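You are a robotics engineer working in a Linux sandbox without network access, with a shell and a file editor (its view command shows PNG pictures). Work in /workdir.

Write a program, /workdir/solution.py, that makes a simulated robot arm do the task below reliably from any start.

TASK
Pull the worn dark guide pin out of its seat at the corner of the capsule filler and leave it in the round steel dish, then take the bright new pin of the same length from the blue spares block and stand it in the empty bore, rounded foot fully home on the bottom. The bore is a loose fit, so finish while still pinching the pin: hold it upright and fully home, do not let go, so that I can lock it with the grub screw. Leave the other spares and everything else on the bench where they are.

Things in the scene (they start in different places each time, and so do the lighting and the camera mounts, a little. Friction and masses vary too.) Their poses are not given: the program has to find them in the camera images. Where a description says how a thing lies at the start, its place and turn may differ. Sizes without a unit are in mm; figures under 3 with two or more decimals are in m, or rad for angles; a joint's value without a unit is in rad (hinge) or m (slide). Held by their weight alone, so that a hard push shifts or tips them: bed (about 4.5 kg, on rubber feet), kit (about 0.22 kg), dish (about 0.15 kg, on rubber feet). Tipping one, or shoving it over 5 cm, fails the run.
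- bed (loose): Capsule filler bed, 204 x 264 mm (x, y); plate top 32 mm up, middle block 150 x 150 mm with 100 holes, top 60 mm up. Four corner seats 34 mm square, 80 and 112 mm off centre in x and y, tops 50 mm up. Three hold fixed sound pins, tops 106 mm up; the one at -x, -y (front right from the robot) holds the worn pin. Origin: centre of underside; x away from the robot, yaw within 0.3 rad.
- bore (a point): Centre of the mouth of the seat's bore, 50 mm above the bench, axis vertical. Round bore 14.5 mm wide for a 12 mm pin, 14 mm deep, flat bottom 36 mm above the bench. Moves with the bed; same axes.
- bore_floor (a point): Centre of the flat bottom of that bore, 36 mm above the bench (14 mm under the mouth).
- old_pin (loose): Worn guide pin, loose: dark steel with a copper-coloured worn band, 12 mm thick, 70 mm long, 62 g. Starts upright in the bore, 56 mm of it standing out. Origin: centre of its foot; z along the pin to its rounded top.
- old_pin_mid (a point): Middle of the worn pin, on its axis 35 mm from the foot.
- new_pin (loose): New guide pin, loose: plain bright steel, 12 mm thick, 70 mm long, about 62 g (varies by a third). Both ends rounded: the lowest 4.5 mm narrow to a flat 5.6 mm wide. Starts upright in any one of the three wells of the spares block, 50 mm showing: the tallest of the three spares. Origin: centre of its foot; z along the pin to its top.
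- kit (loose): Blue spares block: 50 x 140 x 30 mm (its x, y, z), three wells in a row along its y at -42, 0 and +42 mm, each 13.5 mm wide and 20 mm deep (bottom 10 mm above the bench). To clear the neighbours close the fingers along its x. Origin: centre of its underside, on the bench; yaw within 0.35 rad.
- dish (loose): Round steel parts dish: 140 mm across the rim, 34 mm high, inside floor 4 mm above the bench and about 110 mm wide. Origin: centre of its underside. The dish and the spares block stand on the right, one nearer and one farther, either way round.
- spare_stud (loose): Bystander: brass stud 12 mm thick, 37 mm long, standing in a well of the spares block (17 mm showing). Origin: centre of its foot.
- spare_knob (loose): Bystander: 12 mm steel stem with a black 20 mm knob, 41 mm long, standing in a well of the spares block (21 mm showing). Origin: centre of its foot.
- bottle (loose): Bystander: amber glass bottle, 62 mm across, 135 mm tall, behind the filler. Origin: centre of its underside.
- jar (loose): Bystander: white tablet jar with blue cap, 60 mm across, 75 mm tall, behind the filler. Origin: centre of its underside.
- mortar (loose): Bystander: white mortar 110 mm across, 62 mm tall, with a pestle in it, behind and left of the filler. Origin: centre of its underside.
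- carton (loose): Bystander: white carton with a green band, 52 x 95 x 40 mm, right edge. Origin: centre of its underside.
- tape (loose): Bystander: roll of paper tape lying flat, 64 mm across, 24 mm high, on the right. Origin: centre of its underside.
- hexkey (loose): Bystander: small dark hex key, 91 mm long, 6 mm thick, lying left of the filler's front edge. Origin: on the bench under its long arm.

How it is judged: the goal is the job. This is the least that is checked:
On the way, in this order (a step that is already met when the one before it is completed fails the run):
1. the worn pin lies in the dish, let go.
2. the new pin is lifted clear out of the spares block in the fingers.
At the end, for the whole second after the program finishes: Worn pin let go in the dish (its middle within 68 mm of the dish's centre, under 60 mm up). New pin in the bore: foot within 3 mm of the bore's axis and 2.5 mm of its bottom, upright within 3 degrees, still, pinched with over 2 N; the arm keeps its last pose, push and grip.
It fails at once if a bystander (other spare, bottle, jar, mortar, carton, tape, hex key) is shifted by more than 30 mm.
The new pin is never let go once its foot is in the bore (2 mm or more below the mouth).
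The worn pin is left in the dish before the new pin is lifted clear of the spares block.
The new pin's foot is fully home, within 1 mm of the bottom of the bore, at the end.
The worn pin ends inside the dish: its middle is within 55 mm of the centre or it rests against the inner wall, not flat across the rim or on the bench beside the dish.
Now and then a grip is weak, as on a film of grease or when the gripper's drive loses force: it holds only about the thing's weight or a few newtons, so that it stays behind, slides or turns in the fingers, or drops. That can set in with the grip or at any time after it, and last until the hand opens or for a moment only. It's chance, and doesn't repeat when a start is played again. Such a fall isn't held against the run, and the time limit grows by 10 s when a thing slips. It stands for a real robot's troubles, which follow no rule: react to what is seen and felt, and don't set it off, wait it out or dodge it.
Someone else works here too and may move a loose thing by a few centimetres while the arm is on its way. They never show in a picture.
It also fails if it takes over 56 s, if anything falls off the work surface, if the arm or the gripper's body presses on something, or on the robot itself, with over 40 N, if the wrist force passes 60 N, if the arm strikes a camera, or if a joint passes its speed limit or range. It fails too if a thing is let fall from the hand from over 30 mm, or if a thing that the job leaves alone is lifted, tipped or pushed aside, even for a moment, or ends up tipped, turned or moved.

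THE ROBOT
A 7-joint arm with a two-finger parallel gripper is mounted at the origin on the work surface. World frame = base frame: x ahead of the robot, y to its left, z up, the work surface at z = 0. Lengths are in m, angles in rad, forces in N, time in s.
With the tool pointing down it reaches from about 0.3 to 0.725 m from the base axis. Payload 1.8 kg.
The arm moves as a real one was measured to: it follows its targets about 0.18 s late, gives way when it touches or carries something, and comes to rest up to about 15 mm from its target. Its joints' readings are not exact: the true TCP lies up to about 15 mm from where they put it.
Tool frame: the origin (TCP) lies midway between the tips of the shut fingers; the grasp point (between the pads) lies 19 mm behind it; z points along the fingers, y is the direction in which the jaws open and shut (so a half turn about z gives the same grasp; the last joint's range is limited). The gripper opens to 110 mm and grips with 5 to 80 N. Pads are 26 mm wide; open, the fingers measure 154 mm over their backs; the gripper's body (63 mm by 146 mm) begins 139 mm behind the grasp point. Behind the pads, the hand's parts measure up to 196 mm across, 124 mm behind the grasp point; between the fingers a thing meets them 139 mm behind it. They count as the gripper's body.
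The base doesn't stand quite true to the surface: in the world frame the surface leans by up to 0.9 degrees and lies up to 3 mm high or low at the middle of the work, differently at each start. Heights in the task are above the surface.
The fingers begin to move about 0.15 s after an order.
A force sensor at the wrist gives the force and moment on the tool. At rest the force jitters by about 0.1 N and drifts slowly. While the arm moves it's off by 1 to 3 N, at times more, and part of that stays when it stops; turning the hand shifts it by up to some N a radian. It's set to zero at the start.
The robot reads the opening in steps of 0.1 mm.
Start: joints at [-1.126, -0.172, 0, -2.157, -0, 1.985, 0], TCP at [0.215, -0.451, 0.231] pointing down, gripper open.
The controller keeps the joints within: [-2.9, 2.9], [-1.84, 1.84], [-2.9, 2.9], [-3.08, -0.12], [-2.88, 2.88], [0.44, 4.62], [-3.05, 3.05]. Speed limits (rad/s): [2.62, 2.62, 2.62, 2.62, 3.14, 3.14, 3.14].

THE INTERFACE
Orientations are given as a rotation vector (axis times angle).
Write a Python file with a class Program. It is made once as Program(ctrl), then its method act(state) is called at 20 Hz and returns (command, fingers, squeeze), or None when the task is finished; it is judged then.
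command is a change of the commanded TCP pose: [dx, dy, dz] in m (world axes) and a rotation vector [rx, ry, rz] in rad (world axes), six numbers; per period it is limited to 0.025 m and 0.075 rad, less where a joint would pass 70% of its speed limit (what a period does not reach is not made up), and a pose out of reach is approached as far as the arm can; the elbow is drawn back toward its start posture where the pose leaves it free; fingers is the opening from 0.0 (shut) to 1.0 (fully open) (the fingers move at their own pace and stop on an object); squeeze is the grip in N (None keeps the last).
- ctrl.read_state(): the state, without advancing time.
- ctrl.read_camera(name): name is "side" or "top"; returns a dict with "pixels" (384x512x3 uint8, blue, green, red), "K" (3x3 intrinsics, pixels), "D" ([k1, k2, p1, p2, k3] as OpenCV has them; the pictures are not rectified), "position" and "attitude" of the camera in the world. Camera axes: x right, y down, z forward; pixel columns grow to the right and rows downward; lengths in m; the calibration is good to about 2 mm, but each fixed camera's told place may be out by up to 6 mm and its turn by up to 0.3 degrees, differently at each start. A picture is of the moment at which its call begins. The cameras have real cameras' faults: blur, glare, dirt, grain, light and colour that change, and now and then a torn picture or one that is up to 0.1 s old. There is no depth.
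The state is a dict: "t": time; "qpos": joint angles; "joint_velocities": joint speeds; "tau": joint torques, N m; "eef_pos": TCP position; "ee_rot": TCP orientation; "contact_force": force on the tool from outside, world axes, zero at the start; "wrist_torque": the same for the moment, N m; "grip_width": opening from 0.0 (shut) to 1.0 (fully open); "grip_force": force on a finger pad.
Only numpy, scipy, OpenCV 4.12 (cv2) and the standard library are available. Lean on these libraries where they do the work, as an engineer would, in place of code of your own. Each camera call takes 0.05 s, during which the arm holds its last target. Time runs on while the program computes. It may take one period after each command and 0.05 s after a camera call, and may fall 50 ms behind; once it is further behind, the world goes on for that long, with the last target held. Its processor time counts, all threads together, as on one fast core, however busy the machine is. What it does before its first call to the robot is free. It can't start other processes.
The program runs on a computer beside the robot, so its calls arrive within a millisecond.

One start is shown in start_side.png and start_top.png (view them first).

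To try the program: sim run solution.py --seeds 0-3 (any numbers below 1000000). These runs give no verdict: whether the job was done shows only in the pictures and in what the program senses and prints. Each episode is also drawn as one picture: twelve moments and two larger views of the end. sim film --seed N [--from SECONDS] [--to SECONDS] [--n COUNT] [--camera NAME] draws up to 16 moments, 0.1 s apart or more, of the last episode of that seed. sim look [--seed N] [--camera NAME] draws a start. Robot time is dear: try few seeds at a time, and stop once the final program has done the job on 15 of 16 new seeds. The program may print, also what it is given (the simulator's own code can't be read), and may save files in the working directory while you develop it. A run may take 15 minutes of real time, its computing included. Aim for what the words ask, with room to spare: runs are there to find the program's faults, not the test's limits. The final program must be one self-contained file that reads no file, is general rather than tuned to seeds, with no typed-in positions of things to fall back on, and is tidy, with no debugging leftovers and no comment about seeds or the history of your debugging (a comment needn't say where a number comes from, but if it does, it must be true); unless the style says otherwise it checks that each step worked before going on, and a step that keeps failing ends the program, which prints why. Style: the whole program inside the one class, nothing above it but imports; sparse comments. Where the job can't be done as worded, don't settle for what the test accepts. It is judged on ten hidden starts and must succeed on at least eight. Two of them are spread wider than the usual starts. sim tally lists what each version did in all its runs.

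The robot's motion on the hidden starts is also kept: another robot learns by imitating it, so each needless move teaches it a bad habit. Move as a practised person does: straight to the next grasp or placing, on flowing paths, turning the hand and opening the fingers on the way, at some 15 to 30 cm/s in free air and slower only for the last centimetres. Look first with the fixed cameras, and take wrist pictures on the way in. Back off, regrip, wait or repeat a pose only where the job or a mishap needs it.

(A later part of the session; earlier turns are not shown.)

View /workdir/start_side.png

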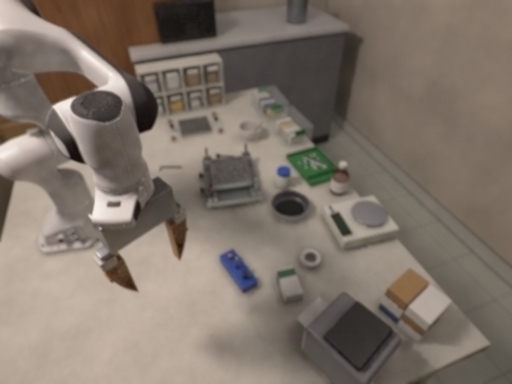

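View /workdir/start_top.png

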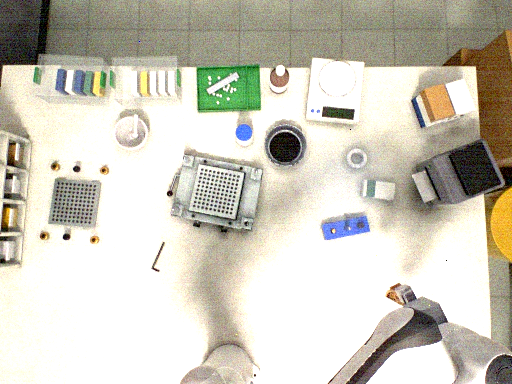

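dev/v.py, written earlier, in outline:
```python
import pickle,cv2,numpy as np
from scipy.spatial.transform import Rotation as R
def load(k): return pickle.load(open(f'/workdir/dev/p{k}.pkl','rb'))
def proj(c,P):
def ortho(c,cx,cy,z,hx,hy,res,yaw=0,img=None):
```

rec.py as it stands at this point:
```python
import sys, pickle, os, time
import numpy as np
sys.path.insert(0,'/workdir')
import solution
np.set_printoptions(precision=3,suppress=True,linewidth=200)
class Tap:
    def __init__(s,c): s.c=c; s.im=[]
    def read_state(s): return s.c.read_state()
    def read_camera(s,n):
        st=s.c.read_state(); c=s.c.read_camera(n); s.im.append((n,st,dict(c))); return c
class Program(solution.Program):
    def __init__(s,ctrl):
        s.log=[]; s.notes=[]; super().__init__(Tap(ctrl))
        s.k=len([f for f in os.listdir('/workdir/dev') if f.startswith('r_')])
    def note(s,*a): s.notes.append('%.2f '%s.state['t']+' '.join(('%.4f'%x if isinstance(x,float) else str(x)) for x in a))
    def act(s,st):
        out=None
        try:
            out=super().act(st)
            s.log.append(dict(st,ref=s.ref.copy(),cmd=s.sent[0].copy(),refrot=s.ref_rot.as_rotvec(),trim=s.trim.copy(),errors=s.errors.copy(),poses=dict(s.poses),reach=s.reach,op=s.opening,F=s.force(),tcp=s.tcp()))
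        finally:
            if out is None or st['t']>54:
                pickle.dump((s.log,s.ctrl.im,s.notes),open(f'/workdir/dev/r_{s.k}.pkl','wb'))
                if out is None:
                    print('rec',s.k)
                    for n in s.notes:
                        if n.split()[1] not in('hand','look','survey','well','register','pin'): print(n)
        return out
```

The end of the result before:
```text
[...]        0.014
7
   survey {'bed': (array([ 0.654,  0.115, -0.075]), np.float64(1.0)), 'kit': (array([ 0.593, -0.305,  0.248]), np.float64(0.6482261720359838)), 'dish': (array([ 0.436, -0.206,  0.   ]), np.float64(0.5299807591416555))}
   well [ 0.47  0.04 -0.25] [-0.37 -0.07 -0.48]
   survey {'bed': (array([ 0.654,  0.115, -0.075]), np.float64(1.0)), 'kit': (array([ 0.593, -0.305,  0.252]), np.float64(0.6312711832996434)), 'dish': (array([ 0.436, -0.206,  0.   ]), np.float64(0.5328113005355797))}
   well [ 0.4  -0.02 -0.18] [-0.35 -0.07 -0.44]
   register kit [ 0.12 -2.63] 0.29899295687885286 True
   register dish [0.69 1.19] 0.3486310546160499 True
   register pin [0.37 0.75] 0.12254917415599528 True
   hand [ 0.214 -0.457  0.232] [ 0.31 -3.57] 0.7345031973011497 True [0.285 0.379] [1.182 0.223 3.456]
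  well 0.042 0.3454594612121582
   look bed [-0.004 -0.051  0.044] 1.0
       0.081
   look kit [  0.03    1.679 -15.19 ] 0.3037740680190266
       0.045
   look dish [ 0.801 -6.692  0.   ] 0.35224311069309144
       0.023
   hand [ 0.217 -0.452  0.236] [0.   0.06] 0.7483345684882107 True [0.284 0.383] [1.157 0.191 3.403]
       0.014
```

```bash
cd /workdir/dev; cat > off2.py <<'E'
exec(open('off.py').read().split('for k in')[0])
O=[]
class P(solution.Program):
    def register(s,cam,name,vertices,span,noise):
        pts,n=s.outline(cam,vertices); uv=s.project(cam,pts)
        sh,sc=s.best_shift(s.gradients(s.feature(cam,name)),uv,n,span)
        h=32 if name!='pin' else 16; x,y=(uv.mean(0)-h).astype(int); f=256//(2*h)
        o=cv2.resize(np.clip(cam['image'][y:y+2*h,x:x+2*h]*200,0,255).astype(np.uint8),None,fx=f,fy=f,interpolation=cv2.INTER_CUBIC)
        for q in uv+sh: cv2.circle(o,tuple(((q-[x,y]+.5)*f).astype(int)),0,(0,255,0),-1)
        O.append(o); super().register(cam,name,vertices,span,noise)
for k in range(8): P(C(k)).survey()
cv2.imwrite('S.png',np.vstack([np.hstack(O[i:i+6]) for i in range(0,24,6)]))
E
python3 off2.py; cd ..; sim run rec.py --seeds 0-1
```

View /workdir/dev/S.png

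```text
seed 0: ran (15.79 s, 0.09 s of it while the program computed)
  peaks (forces smoothed over 0.04 s; joint_speed as a share of its limit): {'wrist_N': 5.04, 'joint_speed': 0.38}
  printed:
    rec 0
    4.54 pinch [-0.002  0.002  0.002] [ 0.056  0.126 -0.437] 0.0086
    4.54 feel 0.0016 -0.0003
    10.99 pinch [-0.003  0.001  0.005] [ 0.239 -0.017  0.464] 0.0085
    14.44 end [0.004 0.001 0.013] [ 0.045  0.046 -0.712]
seed 1: ran (18.2 s)
  peaks (forces smoothed over 0.04 s; joint_speed as a share of its limit): {'wrist_N': 6.03, 'joint_speed': 0.45}
  printed:
    rec 0
    6.95 pinch [ 0.002  0.004 -0.   ] [0.061 0.14  0.545] 0.0086
    6.95 feel 0.0048 -0.0004
    12.65 pinch [ 0.003 -0.001 -0.001] [-0.107 -0.079  0.513] 0.0087
    16.85 end [-0.003  0.     0.017] [0.024 0.118 6.424]
seed 0 drawn, picture: /workdir/pics/film_11_0.png
seed 1 drawn, picture: /workdir/pics/film_11_1.png
2 run
```

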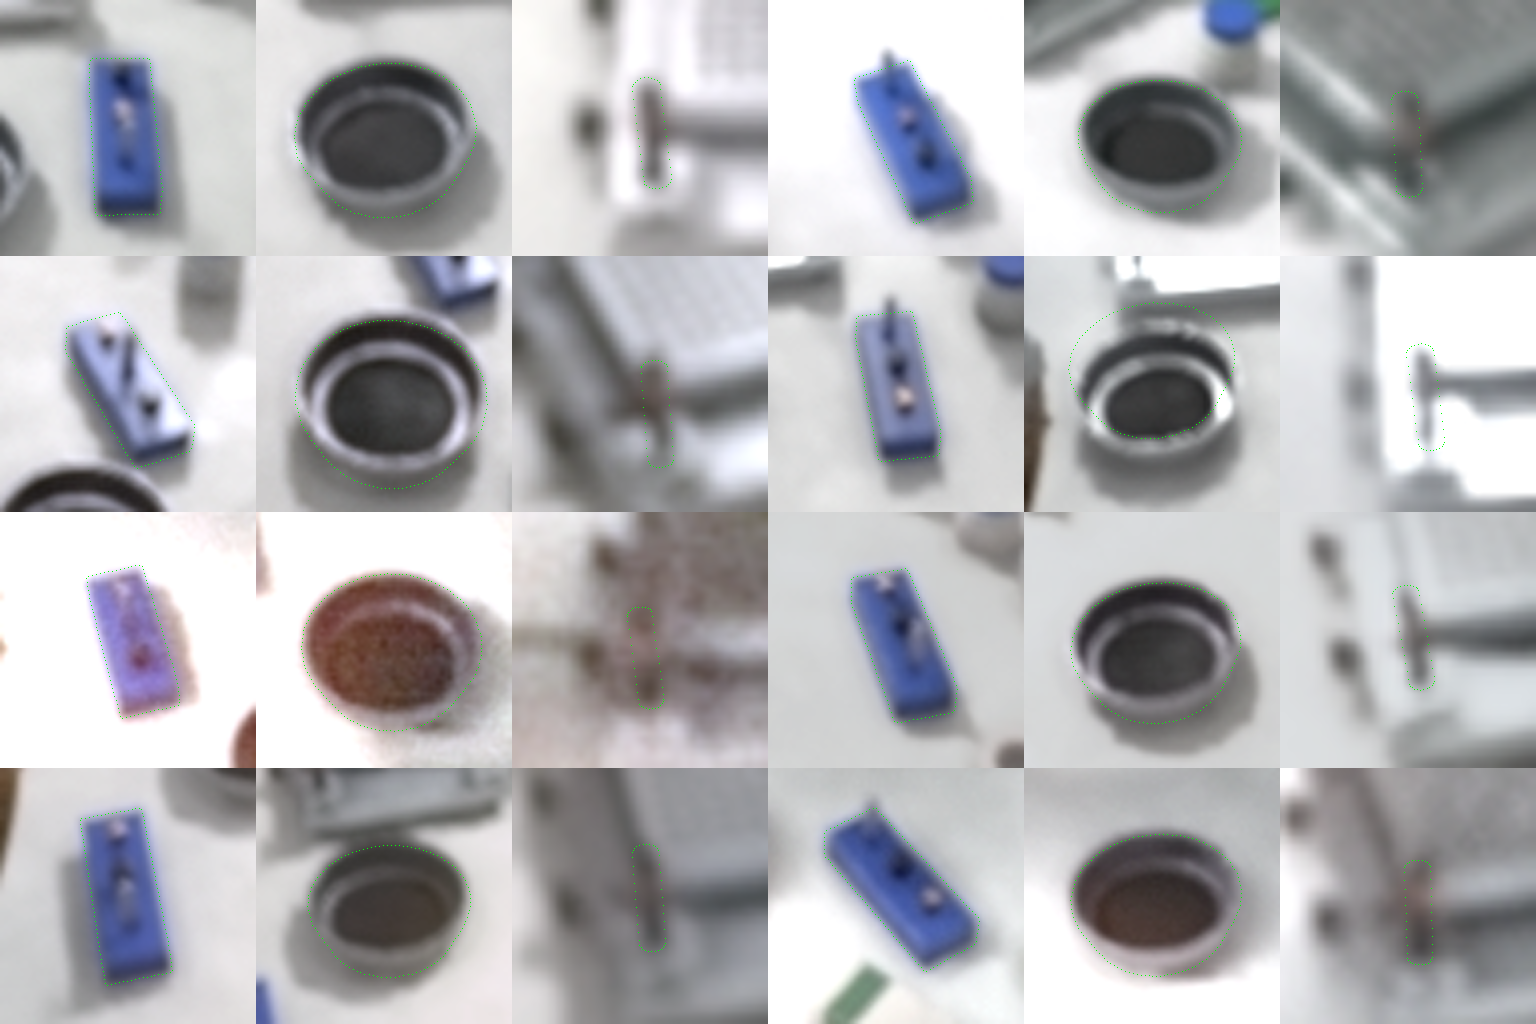

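```bash
cd /workdir; sed -i "s|s.k=len(.*|s.k='%05d'%(time.time_ns()//1000%100000)|" rec.py; cat > dev/show.py <<'E'
import sys
from v import *
np.set_printoptions(precision=3,suppress=True,linewidth=200)
log,im,notes=pickle.load(open(f'/workdir/dev/r_{sys.argv[1]}.pkl','rb'))
if len(sys.argv)>3: log=[l for l in log if float(sys.argv[2])<l['t']<float(sys.argv[3])]
g=lambda k:np.array([l[k] for l in log]); t=g('t')
er=np.array([(R.from_rotvec(l['ee_rot'])*R.from_rotvec(l['refrot']).inv()).as_rotvec() for l in log])
v=np.gradient(g('eef_pos'),t,axis=0)
plot([('z',t,np.c_[g('tcp')[:,2],g('ref')[:,2],g('cmd')[:,2]]*1e3),('v',t,np.c_[v,np.linalg.norm(v,axis=1)]),('err mm',t,np.clip((g('eef_pos')-g('ref'))*1e3,-8,8)),('trim',t,g('trim')[:,:3]*1e3),('rot err deg',t,np.clip(np.degrees(er),-3,3)),('corr',t,(g('tcp')-g('eef_pos'))*1e3),('F',t,g('F')),('w,gf',t,np.c_[np.minimum(g('grip_width')*110,45),g('grip_force')])],'/workdir/dev/T.png',H=170)
if len(sys.argv)>3: notes=[n for n in notes if float(sys.argv[2])<float(n.split()[0])<float(sys.argv[3])]
if len(sys.argv)<5: print('\n'.join(notes))
E
cd dev; python3 show.py 0
```

View /workdir/dev/T.png

View /workdir/pics/film_11_1.png

```text
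0.00 survey {'bed': (array([0.643, 0.102, 0.268]), np.float64(1.0)), 'kit': (array([ 0.454, -0.215,  0.027]), np.float64(0.6271475755224731)), 'dish': (array([ 0.667, -0.195,  0.   ]), np.float64(0.6309824223622426))}
0.00 well [ 0.07  0.54 -0.09] [-0.18 -0.45 -0.64]
0.00 survey {'bed': (array([0.643, 0.102, 0.27 ]), np.float64(1.0)), 'kit': (array([ 0.454, -0.215,  0.027]), np.float64(0.6255126728519307)), 'dish': (array([ 0.667, -0.195, -0.   ]), np.float64(0.6306819824548167))}
0.00 well [ 0.08  0.53 -0.09] [-0.18 -0.45 -0.64]
0.00 register kit [2.94 2.25] 0.3662 True
0.00 register dish [0.62 2.56] 0.4250 True
0.00 register pin [-1.12  0.75] 0.1249 True
0.00 hand [ 0.211 -0.447  0.232] [-0.25 -4.81] 0.5499 True [0.293 0.366] [-1.887 13.305  4.982]
0.00 look bed [ 0.  0. -0.] 1.0000
0.50 hand [ 0.213 -0.438  0.237] [0.   0.19] 0.5511 True [0.295 0.371] [-1.981 13.203  4.804]
0.65 look bed [ 0.  0. -0.] 1.0000
0.80 hand [ 0.239 -0.416  0.209] [-0.44  0.44] 0.4250 True [2.655 0.942] [-2.041 12.559  4.974]
0.95 look bed [ 0.  0. -0.] 1.0000
1.10 hand [ 0.287 -0.365  0.161] [-1.13 -0.32] 0.5192 True [2.07  1.953] [-4.45  17.268  0.711]
1.25 look bed [ 0.  0. -0.] 1.0000
1.40 hand [ 0.341 -0.303  0.145] [-0.38 -0.38] 0.6333 True [1.813 2.878] [-6.568 18.744 -0.642]
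1.55 look bed [ 0.  0. -0.] 1.0000
1.70 hand [ 0.393 -0.241  0.148] [-2.    4.13] 0.5522 True [1.223 2.478] [-8.545 18.727 -1.613]
1.85 look bed [ 0.  0. -0.] 1.0000
2.00 hand [ 0.438 -0.179  0.151] [ 0.31 -0.31] 0.4347 True [1.485 2.587] [-9.571 18.084 -1.591]
2.15 look bed [ 0.  0. -0.] 1.0000
2.30 hand [ 0.495 -0.118  0.153] [ 0.63 -0.44] 0.4650 True [1.468 2.088] [-10.213  17.67   -1.437]
2.45 look bed [ 0.  0. -0.] 1.0000
2.60 hand [ 0.55  -0.061  0.152] [ 0.12 -4.93] 0.2771 False [1.365 1.757] [-10.793  17.526  -0.971]
2.75 look bed [ 0.  0. -0.] 0.6500
3.05 look bed [-0.065 -0.017  0.573] 0.4500
3.20 hand [ 0.597 -0.025  0.094] [-0.19 -3.06] 0.2457 True [0.746 1.181] [-8.556 18.678  2.731]
3.35 look bed [-0.062 -0.015  0.973] 0.5300
3.65 look bed [ 0.004 -0.005 -0.465] 0.6100
3.95 look bed [ 0.  0. -0.] 0.6100
4.25 look bed [-0.004 -0.001 -0.314] 0.6500
4.55 look bed [ 0.  0. -0.] 0.6500
4.85 look bed [ 0.  0. -0.] 0.6300
5.15 look bed [ 0.  0. -0.] 0.6200
5.45 look bed [ 0.029  0.025 -4.131] 0.6300
5.75 look bed [ 0.  0. -0.] 0.6300
6.05 look bed [ 0.  0. -0.] 0.6100
6.35 look bed [ 0.047  0.017 -3.13 ] 0.6200
6.95 pinch [ 0.002  0.004 -0.   ] [0.061 0.14  0.545] 0.0086
6.95 feel 0.0048 -0.0004
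6.95 look dish [ -1.356 -10.708   0.   ] 0.3666
7.10 look kit [ 0.752  0.741 -9.037] 0.3629
7.25 look dish [ -1.373 -10.744   0.   ] 0.3533
7.40 look kit [ 0.259  0.317 -4.066] 0.3635
7.55 look dish [-0.336 -0.695 -0.   ] 0.3937
7.70 look kit [ 0.041  0.049 -0.627] 0.3571
7.85 look dish [ 0.009 -0.518 -0.   ] 0.4243
8.00 look kit [-0.013  0.062  0.861] 0.3521
8.15 look dish [-0.621 -1.188 -0.   ] 0.4176
8.30 look kit [ 0.065 -0.045  0.094] 0.3612
8.45 look dish [-0.34  -0.845  0.   ] 0.4173
8.60 look kit [ 0.101 -0.018  0.281] 0.3480
8.75 look dish [-0.528 -0.864  0.   ] 0.3103
9.30 look kit [ 0.044 -0.025 -0.399] 0.3523
9.45 hand [ 0.667 -0.208  0.039] [ 0.5  -2.13] 0.2282 True [0.283 0.513] [-5.139 15.834 11.101]
9.60 look kit [-0.06  -0.203  0.477] 0.3473
9.75 hand [ 0.674 -0.206  0.088] [-0.5   1.25] 0.4044 True [0.493 2.721] [-6.056 16.164 11.209]
9.90 look kit [-0.135 -0.208 -0.839] 0.3579
10.05 hand [ 0.67  -0.203  0.151] [-0.06  3.  ] 0.4467 False [0.751 0.773] [-7.033 16.257 11.133]
10.20 look kit [-0.197 -0.104 -0.444] 0.3430
10.35 hand [ 0.616 -0.199  0.15 ] [0.19 2.31] 0.3694 True [2.674 0.83 ] [-7.732 15.297  6.976]
10.50 look kit [0.044 0.124 0.107] 0.3730
10.65 hand [ 0.543 -0.189  0.147] [0.19 1.5 ] 0.3982 True [3.293 0.658] [-8.477 14.704  4.622]
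10.80 look kit [ 0.078  0.392 -0.373] 0.3567
10.95 hand [ 0.48  -0.176  0.108] [ 1.44 -1.19] 0.5617 True [1.735 2.398] [-8.176 14.047  3.972]
11.10 look kit [-0.065  0.342  0.773] 0.3728
11.25 hand [ 0.452 -0.168  0.061] [-0.5   0.37] 0.6804 True [0.472 0.854] [-8.358 14.129  3.418]
11.40 look kit [-0.105 -0.441 -2.231] 0.3507
11.55 hand [ 0.449 -0.17   0.05 ] [-0.25 -0.25] 0.6878 True [0.293 0.576] [-8.509 14.363  3.245]
11.70 look kit [ 0.015 -0.855 -7.145] 0.3311
11.85 hand [ 0.448 -0.173  0.046] [-0.19 -0.44] 0.6756 True [0.336 0.51 ] [-8.477 14.568  3.322]
12.00 look kit [-0.068 -0.478 -7.765] 0.3370
12.65 pinch [ 0.003 -0.001 -0.001] [-0.107 -0.079  0.513] 0.0087
12.65 look bed [-0.004 -0.018  0.97 ] 1.0000
12.80 hand [ 0.458 -0.175  0.046] [-0.31  0.13] 0.5576 True [0.337 0.509] [-8.727 14.678  3.207]
12.95 hand [ 0.46  -0.177  0.054] [-0.31  0.13] 0.5833 True [0.471 1.041] [-8.891 14.8    3.145]
13.10 look bed [ 0.  0. -0.] 1.0000
13.25 hand [ 0.468 -0.179  0.123] [0.19 0.44] 0.6009 True [0.403 2.942] [-9.105 14.731  2.914]
13.40 hand [ 0.474 -0.169  0.162] [0.25 0.19] 0.5624 True [0.331 3.138] [-9.25  14.513  2.724]
13.55 look bed [0.011 0.009 0.111] 1.0000
13.70 hand [ 0.513 -0.109  0.189] [ 0.69 -0.88] 0.3796 True [0.879 2.08 ] [-9.885 13.774  2.714]
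13.85 hand [ 0.538 -0.077  0.188] [ 0.56 -1.75] 0.3746 True [1.161 1.594] [-10.136  13.897   3.362]
14.00 look bed [ 0.  0. -0.] 0.7900
14.15 hand [ 0.578 -0.032  0.151] [ 0.56 -1.06] 0.3514 True [0.733 1.463] [-9.49  13.521  4.692]
14.30 hand [ 0.589 -0.025  0.12 ] [-0.25  2.63] 0.3044 True [0.571 1.809] [-10.022  13.826   4.333]
14.45 look bed [50.108 13.907  0.37 ] 0.4100
14.90 look bed [-0.056  0.061 -4.018] 0.4600
15.35 look bed [-0.008 -0.021  1.326] 0.5200
16.85 end [-0.003  0.     0.017] [0.024 0.118 6.424]
```

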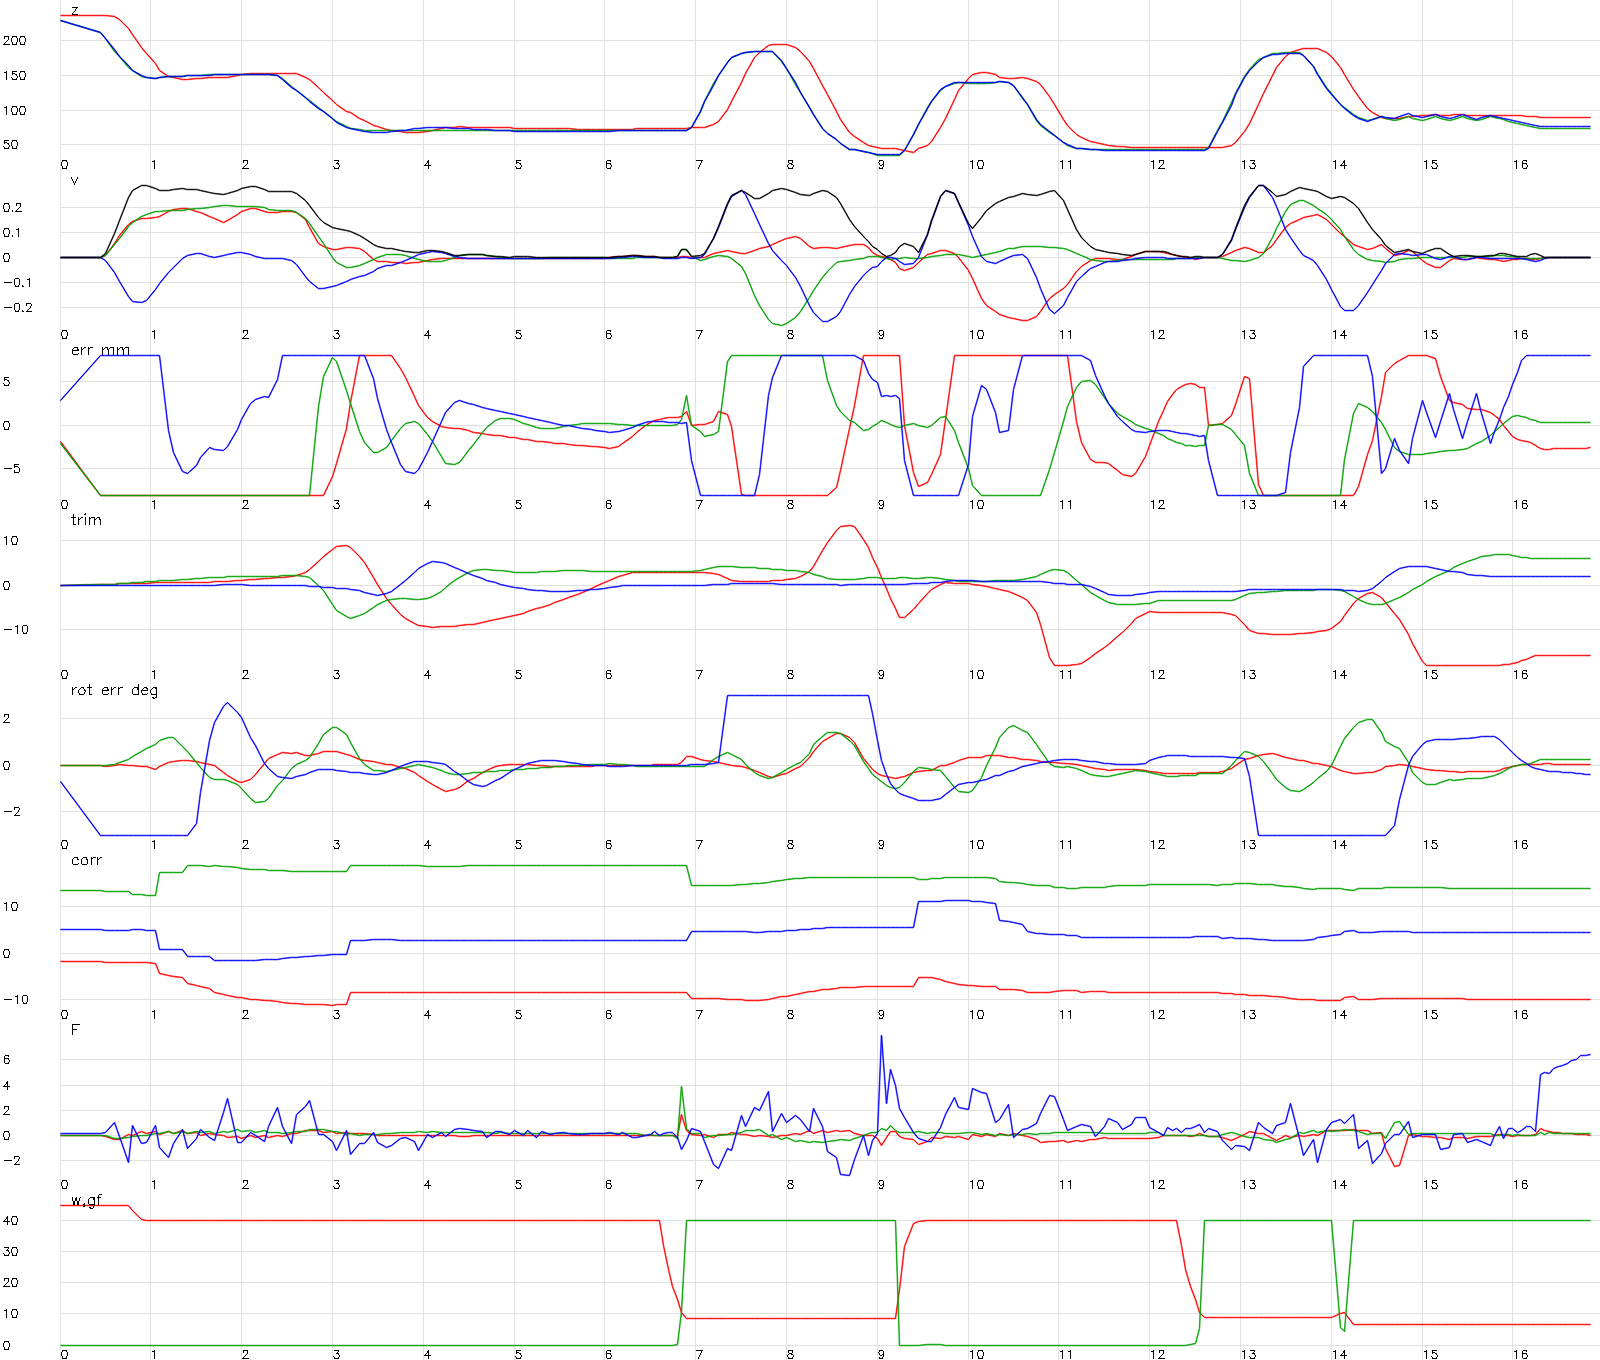

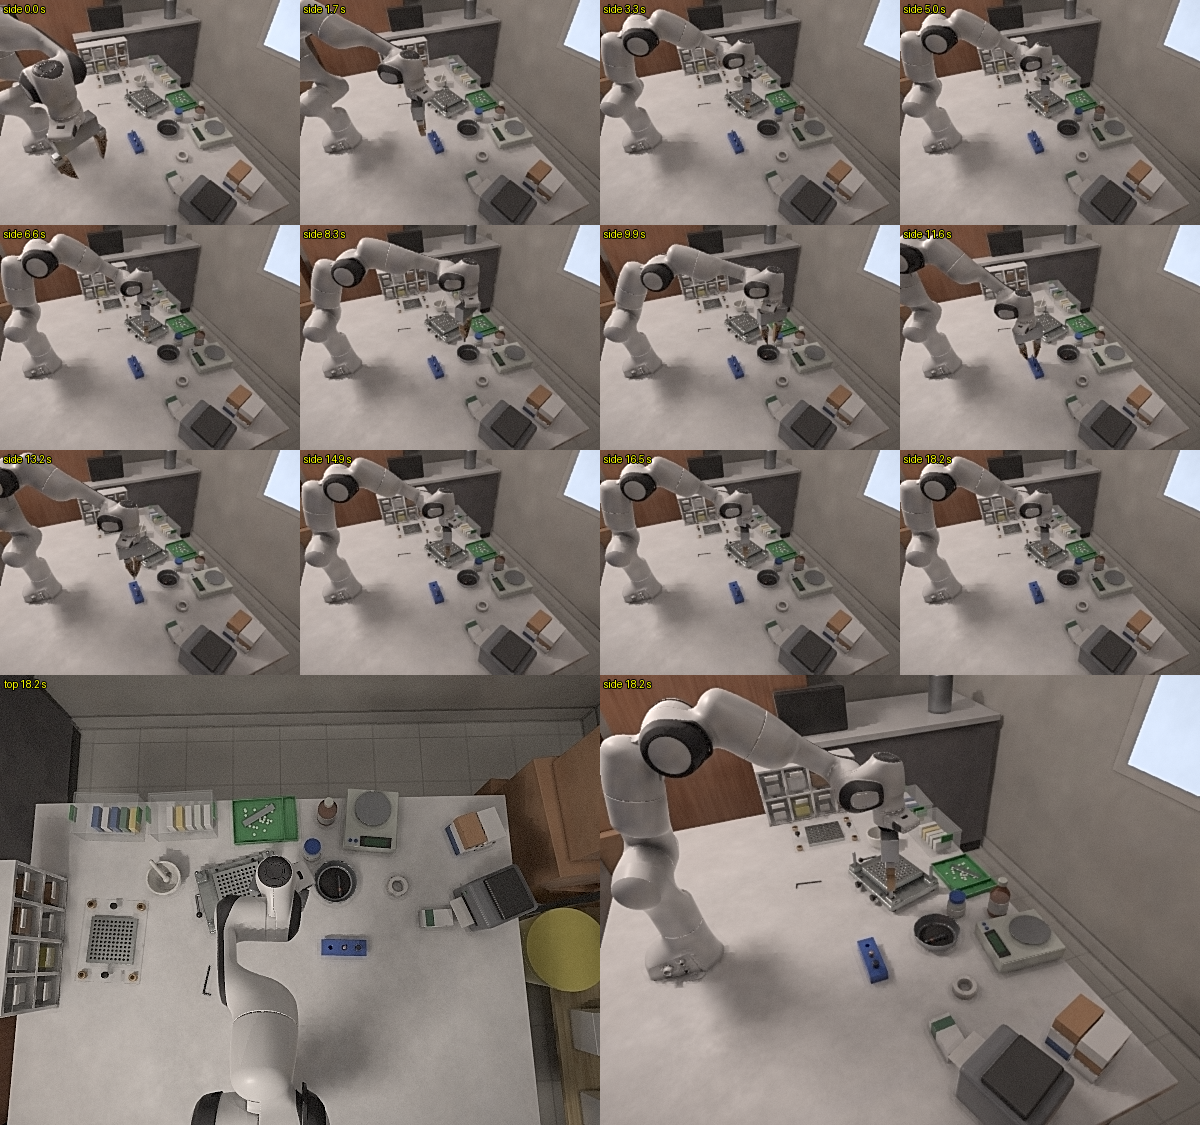

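```bash
cd /workdir; sed -i "s|cmd=s.sent\[0\].copy(),|cmd=s.sent[0].copy(),cmdrot=s.sent[1].as_rotvec(),|" rec.py; cd dev; cat > ident.py <<'E'
from v import *
np.set_printoptions(precision=3,suppress=True,linewidth=200)
LINKS = ((0, 0.333, 0), (0, 0, -1), (0, 0.316, 1), (0.0825, 0, 1), (-0.0825, 0.384, -1), (0, 0, 1), (0.088, 0, 1))
def fk(q):
    F,o,A,O=np.eye(3),np.zeros(3),[],[]
    for (a,d,al),x in zip(LINKS,q):
        o=o+a*F[:,0]; F=F@R.from_euler('XZ',[al*np.pi/2,x]).as_matrix(); o=o+d*F[:,2]; A.append(F[:,2]);O.append(o)
    return np.array(A),np.array(O),F
def jac(q,p):
    A,O,F=fk(q); return np.vstack([np.cross(A,p-O).T,A.T])
def runs():
    log,im=pickle.load(open('e1_0.pkl','rb'))
    yield [dict(l[0],cmd=l[1],cmdrot=l[2]) for l in log if l[0]['t']<19]
    log,im,n=pickle.load(open('r_0.pkl','rb'))
    r=R.from_rotvec(log[0]['ee_rot'])
    for l in log:
        d=(R.from_rotvec(l['trim'][3:])*R.from_rotvec(l['refrot'])*r.inv()).as_rotvec(); d*=min(1,.072/np.linalg.norm(d)); r=R.from_rotvec(d)*r; l['cmdrot']=r.as_rotvec()
    yield log
if __name__=='__main__':
  for n,log in enumerate(runs()):
    l=log[50];A,O,F=fk(l['qpos']); print(F.T@(l['eef_pos']-O[-1]), (R.from_matrix(F).inv()*R.from_rotvec(l['ee_rot'])).as_rotvec())
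    t=np.array([l['t'] for l in log[1:]]); E=[]
    for a,l in zip(log,log[1:]):
        e=np.r_[a['cmd']-l['eef_pos'],(R.from_rotvec(a['cmdrot'])*R.from_rotvec(l['ee_rot']).inv()).as_rotvec()]
        J=jac(l['qpos'],l['eef_pos']); E.append(np.linalg.solve(np.delete(J,2,1),e))
    E=np.array(E); V=np.array([l['joint_velocities'] for l in log[1:]]); Q=np.array([l['qpos'] for l in log[1:]])
    plot([(f'j{j+1}',t,np.c_[E[:,i],V[:,j]*.18]) for i,j in enumerate((0,1,3,4,5,6))]+[('q3',t,Q[:,2])],f'U{n}.png',H=190)
E
python3 ident.py
```

View /workdir/dev/U1.png

```text
[ 0.    -0.     0.348] [ 0.  0. -0.]
[-0.    -0.     0.348] [ 0. -0.  0.]
/workdir/dev/ident.py:17: RuntimeWarning: divide by zero encountered in scalar divide
  d=(R.from_rotvec(l['trim'][3:])*R.from_rotvec(l['refrot'])*r.inv()).as_rotvec(); d*=min(1,.072/np.linalg.norm(d)); r=R.from_rotvec(d)*r; l['cmdrot']=r.as_rotvec()
```

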